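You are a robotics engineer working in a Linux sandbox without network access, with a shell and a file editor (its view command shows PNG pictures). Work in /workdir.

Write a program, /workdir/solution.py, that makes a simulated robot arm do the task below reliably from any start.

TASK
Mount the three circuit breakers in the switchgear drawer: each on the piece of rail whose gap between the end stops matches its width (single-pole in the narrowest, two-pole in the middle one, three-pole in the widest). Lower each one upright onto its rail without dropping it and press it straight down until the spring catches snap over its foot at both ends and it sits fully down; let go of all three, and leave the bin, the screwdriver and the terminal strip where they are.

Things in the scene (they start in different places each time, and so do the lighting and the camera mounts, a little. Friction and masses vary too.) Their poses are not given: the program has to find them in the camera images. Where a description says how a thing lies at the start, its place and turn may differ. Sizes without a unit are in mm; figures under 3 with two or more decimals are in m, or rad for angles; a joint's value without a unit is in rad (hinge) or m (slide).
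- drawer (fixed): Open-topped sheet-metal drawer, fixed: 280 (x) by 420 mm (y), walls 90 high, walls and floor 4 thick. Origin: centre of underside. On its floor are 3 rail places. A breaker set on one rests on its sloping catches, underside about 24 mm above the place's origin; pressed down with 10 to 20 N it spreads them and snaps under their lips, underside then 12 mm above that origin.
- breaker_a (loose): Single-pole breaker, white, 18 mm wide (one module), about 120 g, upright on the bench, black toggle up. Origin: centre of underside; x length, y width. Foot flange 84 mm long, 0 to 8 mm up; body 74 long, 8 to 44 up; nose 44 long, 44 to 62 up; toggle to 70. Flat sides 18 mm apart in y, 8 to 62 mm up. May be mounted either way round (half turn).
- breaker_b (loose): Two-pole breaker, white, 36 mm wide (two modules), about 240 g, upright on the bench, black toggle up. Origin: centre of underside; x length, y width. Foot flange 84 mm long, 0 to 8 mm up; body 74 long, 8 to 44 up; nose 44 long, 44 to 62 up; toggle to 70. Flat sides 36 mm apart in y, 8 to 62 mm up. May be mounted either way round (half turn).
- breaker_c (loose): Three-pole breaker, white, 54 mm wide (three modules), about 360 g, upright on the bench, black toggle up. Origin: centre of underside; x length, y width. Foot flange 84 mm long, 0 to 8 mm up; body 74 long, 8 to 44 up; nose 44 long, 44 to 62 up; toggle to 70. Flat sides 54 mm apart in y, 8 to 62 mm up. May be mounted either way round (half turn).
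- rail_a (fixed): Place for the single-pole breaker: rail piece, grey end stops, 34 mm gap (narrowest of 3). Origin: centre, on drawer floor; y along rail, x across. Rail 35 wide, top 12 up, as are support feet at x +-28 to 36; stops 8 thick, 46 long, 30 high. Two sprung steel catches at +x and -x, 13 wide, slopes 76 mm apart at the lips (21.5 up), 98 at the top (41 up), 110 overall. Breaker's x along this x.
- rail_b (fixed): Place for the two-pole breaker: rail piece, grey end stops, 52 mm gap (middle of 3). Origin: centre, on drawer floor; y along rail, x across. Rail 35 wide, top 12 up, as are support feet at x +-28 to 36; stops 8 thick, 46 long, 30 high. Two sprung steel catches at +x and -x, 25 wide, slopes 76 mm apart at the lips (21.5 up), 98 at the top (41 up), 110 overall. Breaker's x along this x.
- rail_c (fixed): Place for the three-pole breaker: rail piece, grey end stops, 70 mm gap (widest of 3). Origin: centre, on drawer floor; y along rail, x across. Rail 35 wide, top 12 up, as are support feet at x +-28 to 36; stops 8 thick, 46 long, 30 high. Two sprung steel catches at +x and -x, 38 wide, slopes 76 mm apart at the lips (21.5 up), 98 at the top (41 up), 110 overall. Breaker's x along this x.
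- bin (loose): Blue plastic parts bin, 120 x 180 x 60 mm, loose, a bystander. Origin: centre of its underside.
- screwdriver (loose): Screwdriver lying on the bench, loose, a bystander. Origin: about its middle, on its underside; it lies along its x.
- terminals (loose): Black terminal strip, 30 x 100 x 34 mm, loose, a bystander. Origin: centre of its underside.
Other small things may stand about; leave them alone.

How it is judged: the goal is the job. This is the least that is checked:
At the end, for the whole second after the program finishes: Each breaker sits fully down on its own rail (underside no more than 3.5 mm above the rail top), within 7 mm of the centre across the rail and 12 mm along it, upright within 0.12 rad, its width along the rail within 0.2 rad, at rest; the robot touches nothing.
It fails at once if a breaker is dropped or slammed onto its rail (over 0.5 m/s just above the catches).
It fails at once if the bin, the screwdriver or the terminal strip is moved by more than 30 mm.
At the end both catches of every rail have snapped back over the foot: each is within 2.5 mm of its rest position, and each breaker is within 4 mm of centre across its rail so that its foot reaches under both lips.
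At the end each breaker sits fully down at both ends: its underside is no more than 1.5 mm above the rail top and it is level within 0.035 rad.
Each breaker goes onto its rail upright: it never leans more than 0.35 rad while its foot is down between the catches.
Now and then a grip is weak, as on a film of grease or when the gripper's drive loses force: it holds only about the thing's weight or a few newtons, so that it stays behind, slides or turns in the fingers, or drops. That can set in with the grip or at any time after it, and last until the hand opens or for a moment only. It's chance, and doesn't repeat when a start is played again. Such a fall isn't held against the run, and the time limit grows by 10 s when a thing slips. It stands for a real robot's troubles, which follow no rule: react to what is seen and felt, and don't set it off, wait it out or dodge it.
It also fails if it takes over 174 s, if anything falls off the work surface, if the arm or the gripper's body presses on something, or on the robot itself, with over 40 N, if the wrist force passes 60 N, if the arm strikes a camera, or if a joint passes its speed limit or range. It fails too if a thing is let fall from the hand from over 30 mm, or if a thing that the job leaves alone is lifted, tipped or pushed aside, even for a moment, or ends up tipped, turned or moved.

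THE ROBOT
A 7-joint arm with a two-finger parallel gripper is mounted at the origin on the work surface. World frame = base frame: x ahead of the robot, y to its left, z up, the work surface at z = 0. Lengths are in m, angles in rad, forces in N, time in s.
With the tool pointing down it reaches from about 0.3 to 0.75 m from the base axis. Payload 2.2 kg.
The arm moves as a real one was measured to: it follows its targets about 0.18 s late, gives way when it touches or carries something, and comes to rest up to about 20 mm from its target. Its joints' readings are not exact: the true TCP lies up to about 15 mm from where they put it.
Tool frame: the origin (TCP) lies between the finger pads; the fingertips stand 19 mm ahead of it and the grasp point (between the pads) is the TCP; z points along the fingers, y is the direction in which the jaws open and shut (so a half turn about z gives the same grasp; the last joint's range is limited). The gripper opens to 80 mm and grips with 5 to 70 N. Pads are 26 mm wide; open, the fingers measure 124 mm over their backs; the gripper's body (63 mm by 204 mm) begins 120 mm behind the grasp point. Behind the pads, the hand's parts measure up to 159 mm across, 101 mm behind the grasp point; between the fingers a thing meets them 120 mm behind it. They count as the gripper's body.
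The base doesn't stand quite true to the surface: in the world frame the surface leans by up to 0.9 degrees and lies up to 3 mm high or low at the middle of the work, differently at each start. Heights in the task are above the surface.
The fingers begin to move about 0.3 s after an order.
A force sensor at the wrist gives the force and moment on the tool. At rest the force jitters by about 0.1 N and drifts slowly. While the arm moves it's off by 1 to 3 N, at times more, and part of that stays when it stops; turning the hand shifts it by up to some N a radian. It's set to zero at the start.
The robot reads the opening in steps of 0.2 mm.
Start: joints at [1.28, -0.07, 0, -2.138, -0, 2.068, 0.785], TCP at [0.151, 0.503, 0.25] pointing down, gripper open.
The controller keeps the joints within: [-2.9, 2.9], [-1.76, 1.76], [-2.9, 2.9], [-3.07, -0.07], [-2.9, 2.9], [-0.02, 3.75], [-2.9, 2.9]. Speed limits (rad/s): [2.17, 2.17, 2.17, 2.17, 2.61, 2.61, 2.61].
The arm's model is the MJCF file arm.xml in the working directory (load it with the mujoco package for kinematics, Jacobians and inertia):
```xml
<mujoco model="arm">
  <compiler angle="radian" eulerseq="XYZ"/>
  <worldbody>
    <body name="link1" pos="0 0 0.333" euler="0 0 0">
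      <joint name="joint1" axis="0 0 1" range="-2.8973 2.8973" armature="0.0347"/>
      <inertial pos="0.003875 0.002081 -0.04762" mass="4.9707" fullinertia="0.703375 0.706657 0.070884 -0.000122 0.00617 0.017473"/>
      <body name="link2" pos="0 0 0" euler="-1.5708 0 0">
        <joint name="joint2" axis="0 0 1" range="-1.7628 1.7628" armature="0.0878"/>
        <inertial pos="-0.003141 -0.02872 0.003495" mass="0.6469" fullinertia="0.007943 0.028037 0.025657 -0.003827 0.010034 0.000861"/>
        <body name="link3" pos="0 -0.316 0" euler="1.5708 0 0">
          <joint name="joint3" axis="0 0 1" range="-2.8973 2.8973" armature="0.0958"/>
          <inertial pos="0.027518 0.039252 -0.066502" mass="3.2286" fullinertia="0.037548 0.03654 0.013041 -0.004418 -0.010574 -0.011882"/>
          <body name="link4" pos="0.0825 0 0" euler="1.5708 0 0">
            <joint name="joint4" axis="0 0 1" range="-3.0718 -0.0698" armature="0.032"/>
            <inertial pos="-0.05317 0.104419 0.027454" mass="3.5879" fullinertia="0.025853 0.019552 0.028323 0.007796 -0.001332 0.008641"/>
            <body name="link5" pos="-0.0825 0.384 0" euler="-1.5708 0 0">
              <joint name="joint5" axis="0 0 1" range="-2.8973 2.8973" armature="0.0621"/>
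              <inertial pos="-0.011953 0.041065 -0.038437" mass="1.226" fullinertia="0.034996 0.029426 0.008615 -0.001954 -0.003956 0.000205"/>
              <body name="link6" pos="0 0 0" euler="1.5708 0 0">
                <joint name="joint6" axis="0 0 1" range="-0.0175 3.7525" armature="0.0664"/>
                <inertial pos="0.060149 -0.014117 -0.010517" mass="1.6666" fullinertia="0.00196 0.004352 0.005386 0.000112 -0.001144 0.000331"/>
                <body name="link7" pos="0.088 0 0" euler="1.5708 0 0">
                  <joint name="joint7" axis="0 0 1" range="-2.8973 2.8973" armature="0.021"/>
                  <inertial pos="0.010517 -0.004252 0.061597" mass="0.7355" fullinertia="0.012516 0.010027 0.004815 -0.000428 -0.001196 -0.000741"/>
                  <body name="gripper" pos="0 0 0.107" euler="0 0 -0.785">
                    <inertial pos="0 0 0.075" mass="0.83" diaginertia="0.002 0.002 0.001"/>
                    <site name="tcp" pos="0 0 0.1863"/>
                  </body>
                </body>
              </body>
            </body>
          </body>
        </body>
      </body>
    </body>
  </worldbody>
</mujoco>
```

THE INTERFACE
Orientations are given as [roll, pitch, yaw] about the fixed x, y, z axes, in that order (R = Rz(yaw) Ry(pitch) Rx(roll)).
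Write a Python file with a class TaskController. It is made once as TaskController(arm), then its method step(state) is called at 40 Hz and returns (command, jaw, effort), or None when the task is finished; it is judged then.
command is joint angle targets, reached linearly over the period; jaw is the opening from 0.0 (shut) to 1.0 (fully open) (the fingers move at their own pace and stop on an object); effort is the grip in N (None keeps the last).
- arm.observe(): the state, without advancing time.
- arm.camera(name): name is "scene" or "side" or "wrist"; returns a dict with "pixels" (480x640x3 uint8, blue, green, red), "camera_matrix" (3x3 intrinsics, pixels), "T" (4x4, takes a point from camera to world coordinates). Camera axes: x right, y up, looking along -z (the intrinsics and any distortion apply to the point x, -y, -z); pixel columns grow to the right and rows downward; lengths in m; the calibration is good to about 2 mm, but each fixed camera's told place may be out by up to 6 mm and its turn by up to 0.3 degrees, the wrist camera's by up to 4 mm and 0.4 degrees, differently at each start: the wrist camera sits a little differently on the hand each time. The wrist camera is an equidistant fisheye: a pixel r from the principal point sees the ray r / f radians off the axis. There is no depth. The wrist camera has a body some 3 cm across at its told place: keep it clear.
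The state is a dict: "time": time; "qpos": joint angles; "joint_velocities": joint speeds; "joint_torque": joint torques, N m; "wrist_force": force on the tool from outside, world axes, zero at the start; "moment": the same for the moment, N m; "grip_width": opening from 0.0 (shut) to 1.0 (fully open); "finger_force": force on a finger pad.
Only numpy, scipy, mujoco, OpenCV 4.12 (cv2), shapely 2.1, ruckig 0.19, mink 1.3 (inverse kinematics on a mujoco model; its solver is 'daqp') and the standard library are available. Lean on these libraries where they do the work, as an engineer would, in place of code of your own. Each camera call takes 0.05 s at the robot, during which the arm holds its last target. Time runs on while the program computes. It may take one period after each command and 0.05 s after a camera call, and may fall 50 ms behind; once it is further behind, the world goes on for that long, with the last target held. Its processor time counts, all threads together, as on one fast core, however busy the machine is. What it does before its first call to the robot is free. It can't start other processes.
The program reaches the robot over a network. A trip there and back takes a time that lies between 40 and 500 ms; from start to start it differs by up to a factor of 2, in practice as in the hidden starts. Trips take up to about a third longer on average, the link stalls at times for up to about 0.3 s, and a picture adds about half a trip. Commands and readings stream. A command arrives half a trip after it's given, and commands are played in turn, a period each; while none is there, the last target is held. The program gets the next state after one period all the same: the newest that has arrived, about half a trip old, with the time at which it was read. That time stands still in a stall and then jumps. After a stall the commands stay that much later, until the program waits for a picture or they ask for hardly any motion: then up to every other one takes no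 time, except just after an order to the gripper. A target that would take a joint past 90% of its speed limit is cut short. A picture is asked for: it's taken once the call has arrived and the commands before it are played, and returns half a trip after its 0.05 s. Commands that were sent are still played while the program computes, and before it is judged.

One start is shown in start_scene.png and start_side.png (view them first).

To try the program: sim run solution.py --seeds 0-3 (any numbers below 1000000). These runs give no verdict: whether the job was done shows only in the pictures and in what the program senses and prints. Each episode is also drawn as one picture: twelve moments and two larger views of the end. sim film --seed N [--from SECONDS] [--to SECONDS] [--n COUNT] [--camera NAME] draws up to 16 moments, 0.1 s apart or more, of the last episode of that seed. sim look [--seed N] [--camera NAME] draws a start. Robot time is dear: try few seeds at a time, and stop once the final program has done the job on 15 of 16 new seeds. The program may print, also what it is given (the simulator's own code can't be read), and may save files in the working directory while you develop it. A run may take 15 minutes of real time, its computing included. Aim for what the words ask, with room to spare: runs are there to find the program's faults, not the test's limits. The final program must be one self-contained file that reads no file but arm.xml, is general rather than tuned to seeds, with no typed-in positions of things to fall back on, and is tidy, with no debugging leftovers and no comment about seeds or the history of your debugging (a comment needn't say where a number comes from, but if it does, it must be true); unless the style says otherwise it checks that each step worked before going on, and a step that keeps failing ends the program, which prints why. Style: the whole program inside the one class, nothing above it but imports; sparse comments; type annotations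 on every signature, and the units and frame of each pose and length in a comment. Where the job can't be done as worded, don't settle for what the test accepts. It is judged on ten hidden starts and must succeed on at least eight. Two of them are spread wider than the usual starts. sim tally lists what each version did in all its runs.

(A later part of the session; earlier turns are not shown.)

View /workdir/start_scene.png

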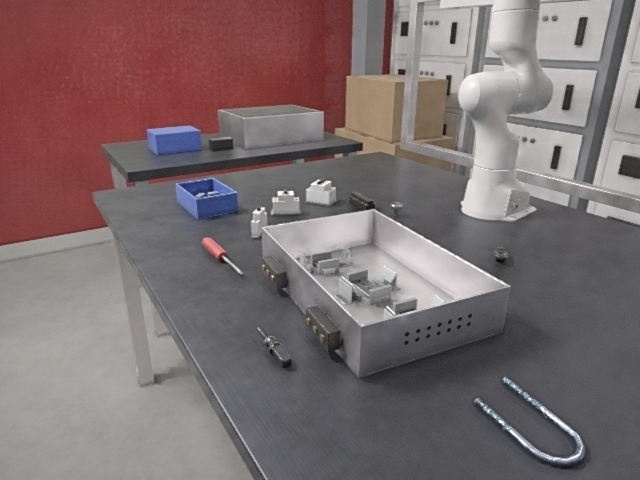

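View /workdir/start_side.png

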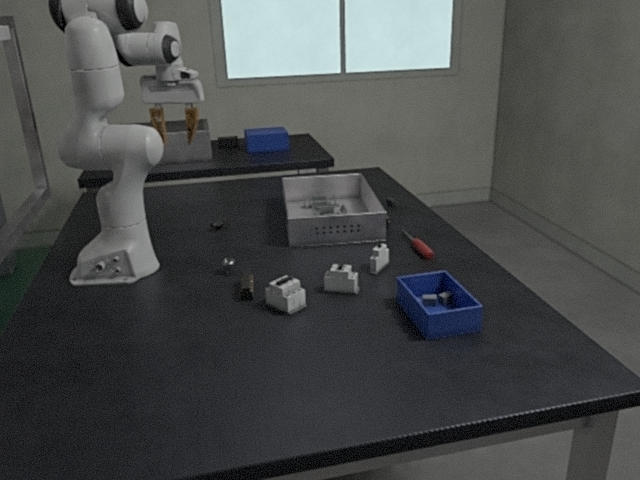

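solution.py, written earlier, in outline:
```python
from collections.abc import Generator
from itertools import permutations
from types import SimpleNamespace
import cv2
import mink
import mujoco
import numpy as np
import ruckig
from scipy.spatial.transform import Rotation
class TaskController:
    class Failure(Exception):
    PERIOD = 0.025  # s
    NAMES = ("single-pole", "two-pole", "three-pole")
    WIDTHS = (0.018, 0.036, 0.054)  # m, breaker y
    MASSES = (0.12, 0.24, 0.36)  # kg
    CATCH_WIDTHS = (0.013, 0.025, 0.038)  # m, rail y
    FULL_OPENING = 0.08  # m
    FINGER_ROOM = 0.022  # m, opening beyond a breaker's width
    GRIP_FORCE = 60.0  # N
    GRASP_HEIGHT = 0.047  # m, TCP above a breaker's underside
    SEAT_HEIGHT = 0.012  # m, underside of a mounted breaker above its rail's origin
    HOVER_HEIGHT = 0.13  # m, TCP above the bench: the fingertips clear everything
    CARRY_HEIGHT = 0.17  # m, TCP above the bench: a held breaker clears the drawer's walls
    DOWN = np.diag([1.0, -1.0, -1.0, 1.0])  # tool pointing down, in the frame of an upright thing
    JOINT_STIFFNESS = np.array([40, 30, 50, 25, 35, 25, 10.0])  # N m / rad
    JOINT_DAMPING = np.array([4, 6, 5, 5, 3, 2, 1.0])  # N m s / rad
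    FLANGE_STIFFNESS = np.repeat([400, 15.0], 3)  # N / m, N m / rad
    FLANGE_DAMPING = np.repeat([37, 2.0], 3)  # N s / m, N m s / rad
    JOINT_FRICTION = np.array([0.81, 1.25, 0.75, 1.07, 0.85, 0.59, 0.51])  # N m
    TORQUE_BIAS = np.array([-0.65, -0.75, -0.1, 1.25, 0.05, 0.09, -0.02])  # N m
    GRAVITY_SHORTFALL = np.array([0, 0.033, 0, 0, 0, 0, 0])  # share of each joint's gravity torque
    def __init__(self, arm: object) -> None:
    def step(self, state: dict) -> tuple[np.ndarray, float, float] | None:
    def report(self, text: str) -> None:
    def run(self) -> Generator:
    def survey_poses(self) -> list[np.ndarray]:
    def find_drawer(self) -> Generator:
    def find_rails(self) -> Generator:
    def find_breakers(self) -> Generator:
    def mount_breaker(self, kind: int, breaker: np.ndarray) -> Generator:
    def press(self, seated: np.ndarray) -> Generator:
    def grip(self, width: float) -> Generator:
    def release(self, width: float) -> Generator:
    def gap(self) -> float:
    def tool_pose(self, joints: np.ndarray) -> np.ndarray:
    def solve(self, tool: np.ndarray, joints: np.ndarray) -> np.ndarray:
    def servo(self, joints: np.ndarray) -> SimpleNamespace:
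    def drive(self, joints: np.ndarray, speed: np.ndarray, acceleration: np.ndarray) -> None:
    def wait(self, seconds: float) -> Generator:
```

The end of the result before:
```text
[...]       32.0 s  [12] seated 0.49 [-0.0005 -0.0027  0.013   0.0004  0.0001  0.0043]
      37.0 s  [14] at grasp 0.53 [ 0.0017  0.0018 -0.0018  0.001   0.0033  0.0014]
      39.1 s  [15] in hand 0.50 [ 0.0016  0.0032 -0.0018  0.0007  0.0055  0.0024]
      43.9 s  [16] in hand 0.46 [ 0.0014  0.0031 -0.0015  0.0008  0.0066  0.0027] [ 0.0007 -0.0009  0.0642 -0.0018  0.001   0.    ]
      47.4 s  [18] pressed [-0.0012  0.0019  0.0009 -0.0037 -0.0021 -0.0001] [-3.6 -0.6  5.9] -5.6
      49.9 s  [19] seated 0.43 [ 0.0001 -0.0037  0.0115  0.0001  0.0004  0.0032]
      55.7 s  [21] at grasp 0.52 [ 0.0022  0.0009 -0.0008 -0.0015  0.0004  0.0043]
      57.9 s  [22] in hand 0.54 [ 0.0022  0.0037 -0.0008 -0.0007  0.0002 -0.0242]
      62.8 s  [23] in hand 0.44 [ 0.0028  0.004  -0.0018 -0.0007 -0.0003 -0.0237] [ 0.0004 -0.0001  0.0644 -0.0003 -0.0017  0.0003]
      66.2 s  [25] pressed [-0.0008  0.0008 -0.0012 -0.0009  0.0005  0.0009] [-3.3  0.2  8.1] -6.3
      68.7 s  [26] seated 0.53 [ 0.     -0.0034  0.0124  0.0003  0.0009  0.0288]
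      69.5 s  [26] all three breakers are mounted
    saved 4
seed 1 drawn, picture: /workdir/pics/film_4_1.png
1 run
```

View /workdir/pics/film_4_1.png

```bash
cd /workdir; ls data; cat > dev/u.py <<'EOF'
import sys,pickle,time; sys.path.insert(0,'.')
from solution import *
np.set_printoptions(precision=4,suppress=True,linewidth=190)
c=TaskController(None)
MOD=dict(zip(['A','B','C','ra','rb','rc','D'],c.breaker_models+c.rail_models+[c.drawer_model]))
def load(n):
    d=pickle.load(open(f'data/r{n}.pkl','rb')); c.drawer=d['drawer']; c.rails=d['rails']; return d
def view(d,i):
    v=d['views'][i]; w=c.make_view(v['picture'],v['tool'],v['opening']); w.px=v['picture']['pixels']; return w
def show(T): return np.r_[T[:3,3]*1000,np.degrees(Rotation.from_matrix(T[:3,:3]).as_euler('xyz'))].round(1)
def draw(w,items,s=3,crop=None):
    im=w.px.copy();im[w.clear==0]=im[w.clear==0]*0.7
    im=cv2.resize(im,None,fx=s,fy=s,interpolation=cv2.INTER_CUBIC)
    for m,T in items:
        e=c.match_edges(w,m,T,2)
        if e is None: continue
        for p,o,g in zip(e.pixels,e.offsets,e.weights):
            cv2.circle(im,tuple(np.round((p+.5)*s-.5).astype(int)),1,(0,255,0) if g>.3 and abs(o)<1 else (0,0,255),-1)
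    if crop: im=im[int(crop[2]*s):int(crop[3]*s),int(crop[0]*s):int(crop[1]*s)]
    return im
def grid(ims,n):
    ims=list(ims)
    while len(ims)%n: ims.append(ims[0]*0)
    cv2.imwrite('m.png',np.vstack([np.hstack(ims[i:i+n]) for i in range(0,len(ims),n)]))
def best(d,i):
    f=[f for f in d['fits'] if f[0]==i and f[1] in MOD]
    return [(MOD[x[1]],x[4]) for x in sorted(f,key=lambda x:-x[3])[:1]]
def trace(d,a,b,k=2):
    for st,q,u,o,l in d['log'][::k]:
        if a<=st['time']<=b:
            T=c.tool_pose(st['qpos']);print(f"{st['time']:.2f}",show(T),'ref',show(c.tool_pose(q))[:3],st['wrist_force'].round(1),st['moment'].round(2),f"{l:.1f} {st['grip_width']*80:.1f} {st['finger_force']:.1f}")
EOF
python - <<'EOF'
import sys; sys.path.insert(0,'dev')
from u import *
d=load(4)
for f in d['fits']:
    if f[0] in (0,1,2,3,4,5): print(f[0],f[1],round(f[3],2),show(f[4]))
for i,v in enumerate(d['views']): print(i,(c.difference(v['tool'],c.tool_pose(v['joints']))*1000).round(1),end='; ')
print()
trace(d,25.5,31,3);trace(d,45.5,48.5,2)
grid([draw(view(d,i),best(d,i) if i!=10 else [(MOD['rb'],d['rails'][1])],3,(210,420,130,370)) for i in (2,3,4,7,9,10)],3)
EOF
```

View /workdir/m.png

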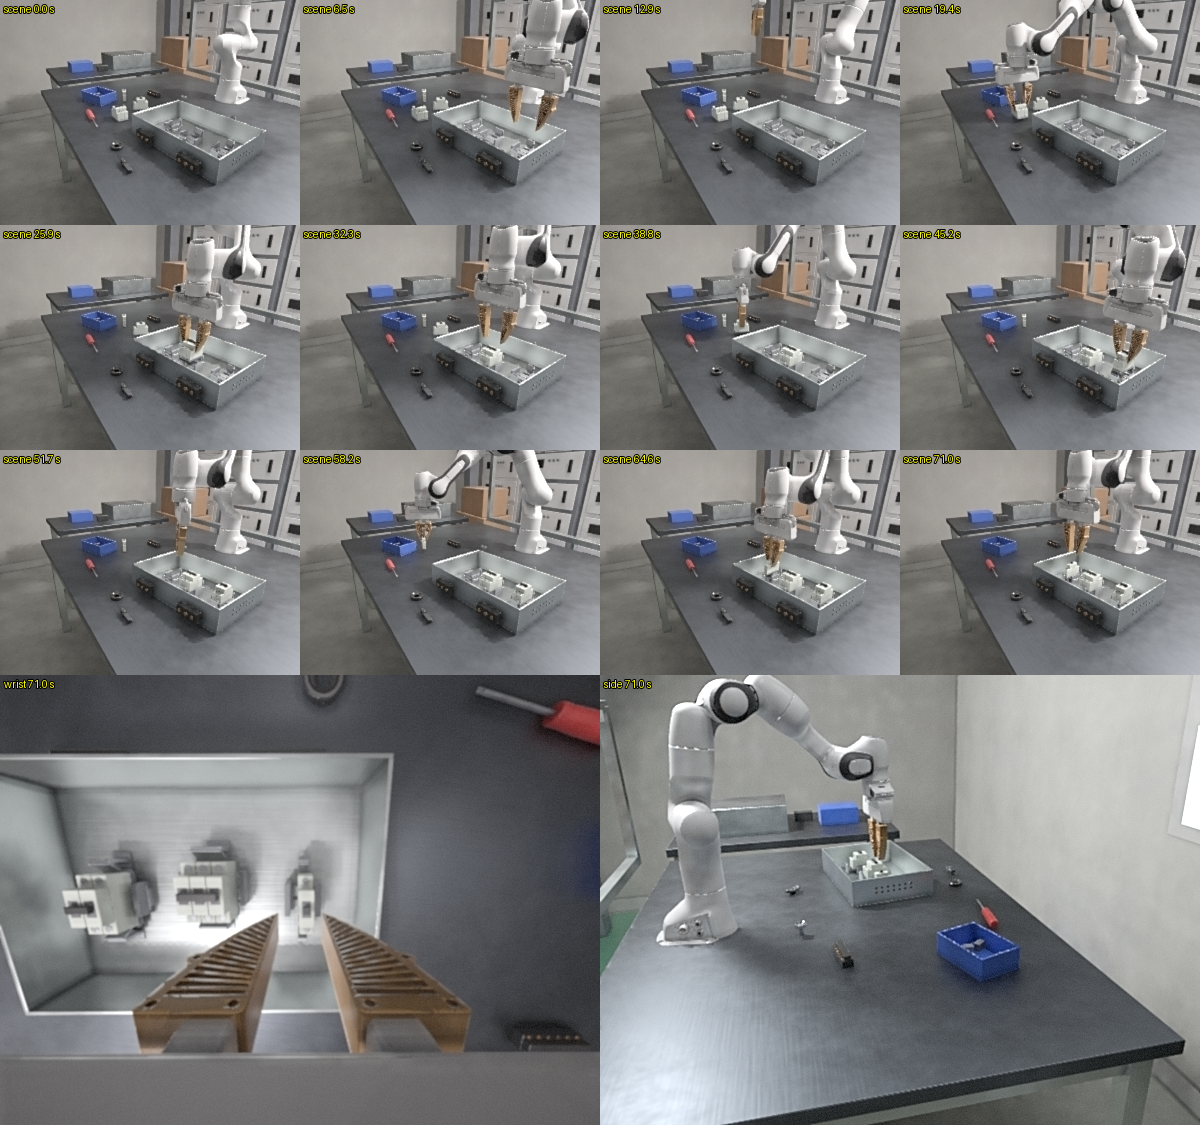

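```text
id.pkl
r4.pkl
sv0.pkl
sv1.pkl
sv2.pkl
0 D 0.73 [545.6 271.3   7.5  -0.6  -0.1   7.3]
1 D 0.75 [546.8 275.2   7.4  -1.   -0.6   7.5]
2 ra 0.32 [516.8 405.8  13.5  -1.   -0.6   9.4]
2 rb 0.51 [516.5 405.   11.6  -1.   -0.6   8. ]
2 rc 0.35 [517.7 396.2  12.1  -1.   -0.6   7.5]
3 ra 0.27 [546.6 283.1  10.3  -1.   -0.7   5.7]
3 rb 0.38 [546.6 281.7   9.1  -1.   -0.6   7.5]
3 rc 0.49 [547.9 272.6   9.7  -1.   -0.6   7.4]
4 ra 0.48 [545.8 150.1   8.6  -1.   -0.6   7.5]
4 rb 0.25 [546.3 148.8  10.5  -1.   -0.7   6.9]
4 rc 0.19 [545.9 161.2  12.2  -1.   -0.7   4.2]
5 C 0.48 [684.3 -93.6   5.4  -0.9   0.8  89.5]
5 C 0.48 [684.3 -93.6   5.5  -0.9   0.8  89.4]
5 C 0.48 [684.3 -93.6   5.4  -0.8   0.7  89.6]
5 C 0.35 [ 530.9 -154.     9.4    0.6    0.9  158.8]
5 C 0.35 [ 530.9 -154.     9.5    0.6    0.9  158.8]
5 B 0.54 [ 534.  -145.6    9.8    0.5    0.9  159. ]
5 B 0.54 [ 534.  -145.7    9.8    0.5    0.9  159.1]
5 B 0.54 [ 534.1 -145.6    9.8    0.5    0.9  158.9]
5 B 0.54 [ 534.  -145.7    9.9    0.5    0.9  159.2]
5 B 0.19 [ 531.9 -148.4    6.     0.9    0.8  175.6]
5 A 0.55 [ 545.5 -323.5    9.4   -1.     0.6   64.6]
5 A 0.55 [ 545.5 -323.5    9.2   -1.     0.6   64.5]
5 A 0.55 [ 545.5 -323.5    9.4   -1.     0.6   64.7]
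5 A 0.55 [ 545.5 -323.6    9.    -1.     0.6   64.3]
5 A 0.17 [ 680.9 -319.     7.3   -1.    -0.5   12.7]
0 [ 1.   0.5  0.2 -0.2 -1.5  0.4]; 1 [ 1.1 -0.   0.3 -0.7 -0.   0.7]; 2 [ 1.1  0.   0.  -1.7  1.   0.3]; 3 [ 0.   0.2 -0.5  0.1  0.5 -1.1]; 4 [ 0.   0.  -0.7  0.7  0.8 -0.5]; 5 [-0.1  0.3 -0.5 -0.3  0.   0.1]; 6 [-0.1  0.4  0.1 -3.4  1.6  0.6]; 7 [ 0.1  1.  -0.1 -2.8  1.1 -0.2]; 8 [-0.6  1.4  0.3 -4.7  0.8 -0.8]; 9 [ 0.2  0.6  2.1 -1.5 -1.4  0.1]; 10 [ 0.1  0.6  1.7 -1.8 -1.  -0.2]; 11 [-1.9  1.3  3.8 -2.4 -3.6  1.2]; 12 [ 0.4 -0.1 -0.8 -0.4 -0.1 -0.2]; 13 [ 0.7 -0.1 -0.5  0.7 -0.3 -0.1]; 14 [ 0.5  0.  -0.6  0.   0.6  0. ]; 15 [ 0.2 -0.6 -1.3 -0.3 -0.3 -0.7]; 16 [ 0.6  0.7  1.1 -1.7  0.1  0.2]; 17 [ 0.5  0.7  0.8 -1.7  0.1  0.2]; 18 [-1.2  1.9  0.9 -3.7 -2.1 -0.1]; 19 [ 0.3 -0.1 -0.7 -0.8 -0.1 -0.2]; 20 [ 0.3  0.7 -0.3 -3.5  0.4  0.1]; 21 [ 0.1  1.  -0.3 -2.9  0.5 -0.2]; 22 [-0.5  0.8 -1.9 -2.7  0.5 -0.6]; 23 [ 0.9  0.5 -0.4 -0.3  1.2  0.2]; 24 [ 0.8  0.4 -0.6 -0.3  1.2 -0.3]; 25 [-0.8  0.8 -1.2 -0.9  0.5  0.9]; 26 [ 0.5 -0.2 -0.9 -0.1  0.1 -0.1]; 
25.54 [549.6 270.4  99.7 178.8  -0.4   7.7] ref [549.4 271.  101.3] [-2.3 -0.1 -4.2] [0.1  0.05 0.  ] 3.5 51.0 60.0
25.62 [549.6 270.4  99.7 178.8  -0.4   7.7] ref [549.4 271.  100.8] [-2.3  0.2 -4.1] [ 0.1   0.06 -0.01] 3.5 51.0 60.0
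25.69 [549.6 270.4  99.7 178.8  -0.4   7.7] ref [549.4 271.   98.8] [-2.2  0.1 -4.1] [0.1  0.06 0.  ] 3.5 51.0 60.0
25.77 [549.6 270.4  99.7 178.8  -0.4   7.7] ref [549.5 271.   95.9] [-2.3  0.2 -3.9] [ 0.1   0.05 -0.01] 3.5 51.0 60.0
25.84 [549.6 270.4  99.6 178.8  -0.4   7.7] ref [549.5 270.9  92.9] [-2.2  0.1 -4. ] [ 0.07  0.06 -0.02] 3.5 51.0 60.0
25.92 [549.6 270.4  99.1 178.8  -0.4   7.7] ref [549.5 270.9  89.9] [-2.1  0.1 -3.5] [ 0.09  0.06 -0.  ] 3.5 51.0 60.0
25.99 [549.7 270.4  97.2 178.8  -0.4   7.7] ref [549.6 270.8  86.9] [-2.7 -0.2 -3.6] [ 0.08  0.05 -0.02] 3.5 51.0 60.0
26.07 [549.8 270.4  94.4 178.9  -0.4   7.7] ref [549.6 270.8  83.9] [-1.  -0.3 -3.7] [ 0.08  0.06 -0.  ] 3.5 51.0 60.0
26.14 [549.8 270.4  91.4 178.9  -0.4   7.7] ref [549.6 270.7  80.9] [-2.2 -1.  -4.6] [ 0.1   0.05 -0.02] 3.5 51.0 60.0
26.22 [549.8 270.3  88.4 178.9  -0.4   7.7] ref [549.7 270.7  77.9] [-1.9  0.  -4.3] [0.08 0.06 0.  ] 3.5 51.0 60.0
26.29 [549.8 270.3  85.3 178.9  -0.4   7.7] ref [549.7 270.6  74.9] [-2.1 -0.  -4.5] [ 0.1   0.07 -0.02] 3.5 51.0 60.0
26.37 [549.6 270.2  82.6 178.9  -0.4   7.7] ref [549.8 270.6  72. ] [-3.2 -0.3 -1.1] [ 0.05  0.26 -0.03] 3.5 51.0 60.0
26.44 [550.3 270.3  81.9 178.9  -0.5   7.7] ref [549.8 270.5  69.9] [-3.7 -0.4 -0.1] [ 0.05  0.52 -0.02] 3.5 51.0 60.0
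26.52 [550.3 270.4  81.7 178.9  -0.5   7.7] ref [549.8 270.5  69.3] [-3.3 -0.5  0.6] [ 0.    0.43 -0.02] 3.5 51.0 60.0
26.59 [550.4 270.4  81.1 178.9  -0.6   7.7] ref [549.8 270.5  69.3] [-3.8 -0.1  0.7] [-0.02  0.46 -0.01] 3.3 51.0 60.0
26.67 [550.5 270.5  80.1 179.   -0.7   7.6] ref [549.8 270.5  69.3] [-3.9 -0.4  1.6] [ 0.    0.48 -0.03] 2.5 51.0 60.0
26.74 [550.5 270.5  79.4 179.   -0.7   7.6] ref [549.8 270.5  69.3] [-3.8 -0.7  1.6] [ 0.01  0.5  -0.03] 1.8 51.0 60.0
26.82 [550.5 270.5  79.4 179.   -0.7   7.6] ref [549.8 270.5  69.3] [-3.8 -0.8  1.9] [-0.05  0.5  -0.02] 1.0 51.0 60.0
26.89 [550.5 270.5  79.3 179.   -0.7   7.6] ref [549.8 270.5  69.3] [-4.1 -0.5  2.3] [ 0.01  0.51 -0.04] 0.3 51.0 60.0
26.97 [550.4 270.5  79.  179.   -0.7   7.6] ref [549.8 270.5  69.3] [-3.9 -0.2  2.4] [ 0.07  0.48 -0.02] -0.5 51.0 60.0
27.04 [550.3 270.4  78.4 179.   -0.7   7.6] ref [549.8 270.5  69.3] [-3.8 -0.1  2.9] [ 0.07  0.43 -0.01] -1.2 51.0 60.0
27.12 [550.1 270.3  77.4 179.   -0.7   7.6] ref [549.8 270.5  69.3] [-3.8 -0.4  2.7] [ 0.07  0.4  -0.01] -2.0 51.0 60.0
27.19 [549.7 270.2  75.8 179.   -0.6   7.6] ref [549.8 270.5  69.3] [-3.   0.5 -0.2] [ 0.18  0.26 -0.06] -2.7 51.0 60.0
27.27 [548.4 269.5  71.8 178.9  -0.4   7.6] ref [549.8 270.5  69.3] [-2.6  0.2 -5.5] [ 0.24  0.03 -0.02] -3.5 51.0 60.0
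27.34 [548.5 269.1  68.4 178.8  -0.4   7.6] ref [549.8 270.5  69.3] [-3.7 -0.7  5.7] [-0.03  0.61 -0.01] -4.2 51.0 60.0
27.42 [548.6 269.1  68.4 178.8  -0.4   7.6] ref [549.8 270.5  69.3] [-3.2 -0.5  2.4] [0.07 0.37 0.02] -5.0 51.0 60.0
27.49 [548.6 269.1  68.4 178.8  -0.4   7.6] ref [549.8 270.5  69.3] [-3.4 -0.3  2.6] [0.05 0.37 0.02] -5.7 51.0 60.0
27.57 [548.5 269.1  68.4 178.8  -0.4   7.6] ref [549.8 270.5  69.3] [-3.6 -0.6  3.5] [0.03 0.42 0.  ] -6.5 51.0 60.0
27.64 [548.5 269.1  68.3 178.8  -0.4   7.6] ref [549.8 270.5  69.3] [-3.3 -0.5  4.1] [0.05 0.41 0.01] -7.2 51.0 60.0
27.72 [548.5 269.1  68.3 178.8  -0.4   7.6] ref [549.8 270.5  69.3] [-3.4 -0.5  4.9] [0.04 0.41 0.  ] -8.0 51.0 60.0
27.79 [548.5 269.1  68.3 178.8  -0.4   7.6] ref [549.8 270.5  69.3] [-3.2 -0.5  5.8] [0.06 0.41 0.03] -8.7 51.0 60.0
27.87 [548.4 269.   68.2 178.8  -0.4   7.6] ref [549.8 270.5  69.3] [-3.5 -0.5  6.3] [ 0.06  0.42 -0.  ] -9.5 51.0 60.0
27.94 [548.4 269.   68.2 178.8  -0.3   7.6] ref [549.8 270.5  69.3] [-3.2 -0.4  7.2] [0.06 0.41 0.  ] -10.2 51.0 60.0
28.02 [548.4 269.   68.1 178.8  -0.3   7.6] ref [549.8 270.5  69.3] [-2.8 -0.3  7.5] [ 0.12  0.24 -0.  ] -11.0 51.0 60.0
28.09 [548.4 269.   67.8 178.8  -0.3   7.6] ref [549.8 270.5  69.3] [-2.3 -0.1  7.6] [0.2  0.14 0.03] -11.7 51.0 60.0
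28.17 [548.4 269.   67.3 178.8  -0.3   7.6] ref [549.8 270.5  69.3] [-2.2  0.3  7.4] [0.21 0.08 0.01] -12.5 51.0 60.0
28.24 [548.3 269.   66.2 178.8  -0.3   7.6] ref [549.8 270.5  69.3] [-1.8 -0.1  7.4] [0.26 0.04 0.02] -13.2 51.2 60.0
28.32 [548.3 269.   65.8 178.8  -0.3   7.6] ref [549.8 270.5  69.3] [-3.8 -1.2 12.8] [-0.03  0.69 -0.  ] -14.0 51.2 60.0
28.39 [548.3 269.   65.8 178.8  -0.3   7.6] ref [549.8 270.5  69.3] [-4.  -1.1 12.5] [-0.03  0.7   0.01] -14.7 51.2 60.0
28.47 [548.3 269.   65.8 178.8  -0.3   7.6] ref [549.8 270.5  69.3] [-3.9 -0.9 12.6] [-0.02  0.68 -0.01] -15.5 51.2 60.0
28.54 [548.3 269.   65.7 178.8  -0.3   7.6] ref [549.8 270.5  69.3] [-3.8 -1.2 13. ] [0.03 0.6  0.01] -16.2 51.2 60.0
28.62 [548.3 269.   65.7 178.8  -0.3   7.6] ref [549.8 270.5  69.3] [-3.5 -0.7 13.4] [0.08 0.52 0.01] -17.0 51.2 60.0
28.69 [548.3 269.   65.7 178.8  -0.3   7.6] ref [549.8 270.5  69.3] [-3.3 -0.8 13.8] [ 0.1   0.46 -0.  ] -17.7 51.2 60.0
28.77 [548.2 268.9  65.7 178.8  -0.3   7.6] ref [549.8 270.5  69.3] [-2.8 -0.6 14.2] [ 0.13  0.4  -0.02] -18.5 51.2 60.0
28.84 [548.2 268.9  65.6 178.8  -0.3   7.6] ref [549.8 270.5  69.3] [-2.9 -0.6 14.9] [ 0.13  0.37 -0.02] -19.2 51.2 60.0
28.92 [548.2 268.9  65.6 178.8  -0.3   7.6] ref [549.8 270.5  69.3] [-2.9 -0.6 15.5] [ 0.14  0.38 -0.  ] -20.0 51.2 60.0
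28.99 [548.2 268.9  65.6 178.8  -0.3   7.6] ref [549.8 270.5  69.3] [-2.9 -0.5 16.2] [0.15 0.39 0.01] -20.2 51.2 60.0
29.07 [548.1 268.9  65.6 178.8  -0.3   7.6] ref [549.8 270.5  69.3] [-2.8 -0.4 16.9] [0.13 0.37 0.  ] -20.2 51.2 60.0
29.48 [548.1 268.9  65.5 178.8  -0.3   7.6] ref [549.6 270.3  68.8] [-2.9 -0.4 18.6] [ 0.14  0.37 -0.  ] -17.7 51.2 60.0
29.56 [548.1 268.9  65.5 178.8  -0.3   7.6] ref [549.3 270.   68.1] [-2.6 -0.4 18.6] [ 0.14  0.36 -0.01] -13.9 51.2 60.0
29.63 [548.1 268.9  65.5 178.8  -0.3   7.6] ref [549.  269.7  67.4] [-2.7 -0.6 18.7] [ 0.14  0.37 -0.  ] -10.1 51.2 60.0
29.71 [548.1 268.9  65.5 178.8  -0.3   7.6] ref [548.6 269.4  66.7] [-2.8 -0.5 18.7] [0.11 0.37 0.01] -6.3 51.2 60.0
29.78 [548.1 268.9  65.5 178.8  -0.3   7.6] ref [548.3 269.1  66. ] [-2.7 -0.5 18.7] [ 0.13  0.36 -0.  ] -2.5 51.2 60.0
29.86 [548.2 268.9  65.6 178.8  -0.3   7.6] ref [548.1 268.9  65.5] [-3.  -0.5 16.9] [ 0.07  0.48 -0.01] 0.0 51.2 60.0
29.93 [548.3 269.   65.7 178.8  -0.3   7.6] ref [548.1 268.9  65.5] [-3.2 -0.7 13.2] [0.07 0.46 0.  ] 0.0 51.2 60.0
30.01 [548.4 269.   65.8 178.8  -0.3   7.6] ref [548.1 268.9  65.5] [-3.1 -0.4 10.2] [ 0.07  0.44 -0.  ] 0.0 51.2 60.0
30.08 [548.4 269.1  66.  178.8  -0.3   7.6] ref [548.1 268.9  65.5] [-3.4 -0.5  6.7] [ 0.07  0.44 -0.  ] 0.0 51.2 60.0
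30.16 [548.5 269.1  66.1 178.8  -0.4   7.6] ref [548.1 268.9  65.5] [-3.4 -0.5  4.4] [0.08 0.45 0.  ] 0.0 51.2 60.0
30.23 [548.5 269.1  66.1 178.8  -0.4   7.6] ref [548.1 268.9  65.5] [-3.4 -0.4  4.5] [ 0.07  0.46 -0.01] 0.0 51.2 60.0
30.31 [548.5 269.1  66.1 178.8  -0.4   7.6] ref [548.1 268.9  65.5] [-3.5 -0.6  4.6] [ 0.07  0.45 -0.01] 0.0 51.2 60.0
30.38 [548.5 269.1  66.1 178.8  -0.4   7.6] ref [548.1 268.9  65.5] [-3.  -0.2  3.6] [ 0.16  0.33 -0.02] 0.0 52.2 26.9
30.46 [548.5 269.   65.9 178.8  -0.4   7.6] ref [548.1 268.9  65.5] [-2.1 -0.1 -0.1] [ 0.07  0.06 -0.01] 0.0 57.4 0.0
30.53 [548.6 268.7  65.7 178.8  -0.3   7.6] ref [548.1 268.9  65.5] [-2.2 -0.1 -0.1] [ 0.09  0.08 -0.  ] 0.0 64.3 0.0
30.61 [548.6 268.6  65.6 178.8  -0.3   7.6] ref [548.1 268.9  66. ] [-2.2  0.2  0.3] [ 0.08  0.07 -0.02] 0.0 71.8 0.0
30.68 [548.6 268.5  65.6 178.8  -0.3   7.6] ref [548.  269.1  68.2] [-2.   0.2  0.1] [ 0.07  0.05 -0.01] 0.0 75.2 0.0
30.76 [548.6 268.5  65.6 178.8  -0.3   7.6] ref [547.9 269.5  73.3] [-2.1 -0.1 -0. ] [ 0.07  0.06 -0.  ] 0.0 75.7 0.0
30.83 [548.6 268.5  65.6 178.8  -0.3   7.6] ref [547.7 270.1  81.6] [-2.1 -0.1  0.1] [ 0.08  0.06 -0.  ] 0.0 75.9 0.0
30.91 [548.7 268.5  65.8 178.8  -0.4   7.6] ref [547.4 270.9  91.9] [-1.9 -0.1 -0.5] [ 0.08  0.08 -0.01] 0.0 75.9 0.0
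30.98 [548.5 268.6  67.9 178.8  -0.4   7.6] ref [547.1 271.8 103.1] [-1.8 -0.9 -1.3] [0.06 0.05 0.  ] 0.0 75.9 0.0
45.53 [517.9 402.9  99.  178.9  -1.    7.9] ref [517.4 403.3  87.8] [-2.1 -0.6 -2.6] [ 0.08  0.09 -0.01] 2.4 33.0 60.0
45.58 [517.9 402.9  97.1 178.9  -1.    7.9] ref [517.4 403.3  85.8] [-2.1 -1.  -2.3] [ 0.09  0.07 -0.  ] 2.4 33.0 60.0
45.63 [517.9 402.8  95.1 178.9  -1.    7.9] ref [517.4 403.2  83.8] [-1.9 -0.5 -2.6] [ 0.09  0.08 -0.03] 2.4 33.0 60.0
45.68 [517.9 402.8  93.  178.9  -1.    7.9] ref [517.4 403.2  81.8] [-2.5 -0.6 -2.7] [ 0.09  0.07 -0.02] 2.4 33.0 60.0
45.73 [517.9 402.8  91.  178.9  -1.    7.9] ref [517.5 403.2  79.8] [-2.4 -1.  -3.1] [ 0.1   0.07 -0.03] 2.4 33.0 60.0
45.78 [518.  402.7  89.  178.9  -1.    7.9] ref [517.5 403.1  77.8] [-1.9 -0.3 -2.5] [ 0.09  0.07 -0.01] 2.4 33.0 60.0
45.83 [517.9 402.6  87.  178.9  -1.    7.9] ref [517.5 403.1  75.8] [-4.4 -0.3 -0.8] [ 0.1   0.72 -0.02] 2.4 33.0 60.0
45.88 [517.2 402.1  85.2 178.9  -0.8   7.9] ref [517.5 403.1  74. ] [-4.8 -0.7 -1. ] [0.08 0.77 0.02] 2.4 33.0 60.0
45.93 [516.9 401.8  83.9 178.8  -0.8   7.9] ref [517.6 403.1  72.8] [-3.2 -0.8  1. ] [-0.11  0.28 -0.02] 2.4 33.0 60.0
45.98 [517.3 402.   83.5 178.9  -0.9   7.9] ref [517.6 403.   72.3] [-3.7 -0.9  1.1] [-0.02  0.57  0.  ] 2.4 33.0 60.0
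46.03 [517.4 402.1  83.1 178.9  -0.9   7.9] ref [517.6 403.   72.2] [-3.6 -0.5  1.9] [-0.07  0.5  -0.02] 2.4 33.0 60.0
46.08 [517.6 402.2  82.7 178.9  -1.    7.9] ref [517.6 403.   72.2] [-3.8 -0.4  2.3] [-0.11  0.47  0.  ] 2.1 33.0 60.0
46.13 [517.7 402.3  82.3 179.   -1.    7.9] ref [517.6 403.   72.2] [-3.7 -0.2  2.5] [-0.12  0.5   0.01] 1.6 33.0 60.0
46.18 [517.8 402.4  81.9 179.   -1.1   7.9] ref [517.6 403.   72.2] [-4.1 -0.7  2.3] [-0.05  0.54 -0.02] 1.1 33.0 60.0
46.23 [517.8 402.5  81.7 179.   -1.1   7.9] ref [517.6 403.   72.2] [-4.1 -0.7  2.7] [-0.12  0.6   0.01] 0.6 33.0 60.0
46.28 [517.8 402.5  81.7 179.   -1.1   7.9] ref [517.6 403.   72.2] [-3.8 -0.8  2.6] [-0.09  0.57 -0.01] 0.1 33.0 60.0
46.33 [517.8 402.4  81.7 179.   -1.1   7.9] ref [517.6 403.   72.2] [-4.  -0.7  3.1] [-0.07  0.56 -0.01] -0.4 33.0 60.0
46.38 [517.8 402.4  81.6 179.   -1.1   7.9] ref [517.6 403.   72.2] [-4.2 -0.4  2.8] [-0.06  0.55  0.  ] -0.9 33.0 60.0
46.43 [517.7 402.4  81.4 179.   -1.1   7.9] ref [517.6 403.   72.2] [-4.3 -0.3  2.8] [ 0.01  0.56 -0.01] -1.4 33.0 60.0
46.48 [517.7 402.4  81.1 179.   -1.1   7.9] ref [517.6 403.   72.2] [-4.2  0.   3.8] [0.01 0.55 0.01] -1.9 33.0 60.0
46.53 [517.6 402.3  80.6 179.   -1.1   7.9] ref [517.6 403.   72.2] [-4.1 -0.2  3.7] [ 0.02  0.52 -0.01] -2.4 33.0 60.0
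46.58 [517.6 402.3  80.1 179.   -1.1   7.9] ref [517.6 403.   72.2] [-4.3 -0.4  3.7] [0.02 0.51 0.  ] -2.9 33.0 60.0
46.63 [517.5 402.3  79.5 179.   -1.1   7.9] ref [517.6 403.   72.2] [-3.8 -0.6  3.6] [ 0.03  0.47 -0.01] -3.4 33.0 60.0
46.68 [517.5 402.2  79.  179.   -1.1   7.9] ref [517.6 403.   72.2] [-3.7 -0.3  3.5] [ 0.05  0.46 -0.01] -3.9 33.0 60.0
46.73 [517.3 402.1  78.2 179.   -1.    7.9] ref [517.6 403.   72.2] [-3.2 -0.7  3. ] [0.1  0.4  0.01] -4.4 33.0 60.0
46.78 [517.1 402.   77.  179.   -1.    7.9] ref [517.6 403.   72.2] [-2.7 -0.7  0.8] [0.17 0.26 0.01] -4.9 33.0 60.0
46.83 [516.7 401.6  74.7 178.9  -0.9   7.9] ref [517.6 403.   72.2] [-1.5  0.5 -3.9] [ 0.22 -0.02 -0.01] -5.4 33.0 60.0
46.88 [516.2 401.1  71.1 178.8  -0.8   7.9] ref [517.6 403.   72.2] [-10.3  -8.3  34.4] [-2.21  2.18 -0.06] -5.6 33.0 60.0
46.93 [516.7 401.1  71.4 178.8  -0.9   7.9] ref [517.6 403.   72.2] [-3.5  0.   3.5] [ 0.11  0.36 -0.  ] -5.6 33.0 60.0
46.98 [516.7 401.1  71.3 178.8  -0.9   7.9] ref [517.6 403.   72.2] [-3.9 -0.7  5.4] [-0.02  0.49 -0.01] -5.6 33.0 60.0
47.03 [516.7 401.1  71.3 178.8  -0.9   7.9] ref [517.5 402.9  72.1] [-3.8 -0.6  5.3] [-0.08  0.48 -0.01] -5.3 33.0 60.0
47.43 [516.7 401.   71.2 178.8  -0.9   7.9] ref [517.4 402.7  72. ] [-3.6 -0.6  5.9] [0.01 0.42 0.  ] -4.6 33.0 60.0
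47.48 [516.7 401.   71.2 178.8  -0.9   7.9] ref [517.3 402.4  71.9] [-3.7 -0.6  5.7] [ 0.01  0.42 -0.01] -3.9 33.0 60.0
47.53 [516.7 401.   71.3 178.8  -0.9   7.9] ref [517.2 402.2  71.8] [-3.6 -0.5  6. ] [ 0.02  0.4  -0.  ] -3.2 33.0 60.0
47.58 [516.7 401.   71.3 178.8  -0.9   7.9] ref [517.1 401.9  71.6] [-3.7 -0.8  5.8] [ 0.03  0.4  -0.01] -2.5 33.0 60.0
47.63 [516.7 401.   71.3 178.8  -0.9   7.9] ref [516.9 401.7  71.5] [-3.7 -0.6  5.9] [ 0.02  0.4  -0.01] -1.8 33.0 60.0
47.68 [516.6 401.   71.2 178.8  -0.9   7.9] ref [516.8 401.4  71.4] [-3.6 -0.5  6. ] [ 0.02  0.39 -0.01] -1.1 33.0 60.0
47.73 [516.7 401.   71.2 178.8  -0.9   7.9] ref [516.7 401.1  71.3] [-3.6 -0.6  5.9] [0.02 0.41 0.  ] -0.4 33.0 60.0
47.78 [516.6 401.   71.2 178.8  -0.9   7.9] ref [516.7 401.   71.2] [-3.8 -0.8  6.1] [ 0.01  0.41 -0.01] 0.0 33.0 60.0
47.83 [516.7 401.   71.3 178.8  -0.9   7.9] ref [516.7 401.   71.2] [-3.6 -0.5  6.1] [0.02 0.4  0.  ] 0.0 33.0 60.0
47.88 [516.7 401.   71.3 178.8  -0.9   7.9] ref [516.7 401.   71.2] [-3.7 -0.9  6.1] [-0.04  0.43  0.  ] 0.0 33.0 60.0
47.93 [516.7 401.   71.3 178.8  -0.9   7.9] ref [516.7 401.   71.2] [-3.7 -1.   5.9] [-0.06  0.47  0.  ] 0.0 33.0 60.0
47.98 [516.7 401.1  71.3 178.8  -0.9   7.9] ref [516.7 401.   71.2] [-3.7 -0.8  5.3] [-0.04  0.43 -0.  ] 0.0 33.0 60.0
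48.03 [516.7 401.1  71.3 178.8  -0.9   7.9] ref [516.7 401.   71.2] [-3.7 -0.9  4.6] [-0.04  0.42  0.01] 0.0 33.0 60.0
48.08 [516.7 401.1  71.3 178.8  -0.9   7.9] ref [516.7 401.   71.2] [-3.5 -0.6  4.2] [-0.05  0.39  0.  ] 0.0 33.0 60.0
48.13 [516.7 401.1  71.3 178.8  -0.9   7.9] ref [516.7 401.   71.2] [-3.6 -0.8  4. ] [-0.05  0.42 -0.01] 0.0 33.0 60.0
48.18 [516.7 401.1  71.3 178.8  -0.9   7.9] ref [516.7 401.   71.2] [-3.5 -0.7  4.3] [-0.03  0.42 -0.01] 0.0 33.0 60.0
48.23 [516.7 401.1  71.3 178.8  -0.9   7.9] ref [516.7 401.   71.2] [-3.6 -0.5  4.4] [-0.03  0.41 -0.01] 0.0 33.0 60.0
48.28 [516.7 401.1  71.3 178.8  -0.9   7.9] ref [516.7 401.   71.2] [-3.5 -0.8  4.1] [-0.04  0.4  -0.01] 0.0 33.0 60.0
48.33 [516.7 401.1  71.3 178.8  -0.9   7.9] ref [516.7 401.   71.2] [-3.7 -0.3  3.9] [0.08 0.44 0.01] 0.0 35.6 5.0
48.38 [516.8 400.9  71.2 178.8  -0.9   7.9] ref [516.7 401.   71.2] [-2.6  0.2  0. ] [ 0.06  0.1  -0.01] 0.0 39.4 0.0
48.43 [516.9 400.7  71.  178.8  -0.9   7.9] ref [516.7 401.   71.2] [-2.5 -0.2  0.1] [ 0.07  0.07 -0.01] 0.0 43.9 0.0
48.48 [517.  400.5  70.9 178.8  -0.9   7.9] ref [516.7 401.   71.3] [-2.4 -0.1  0.2] [ 0.08  0.07 -0.  ] 0.0 48.6 0.0
```

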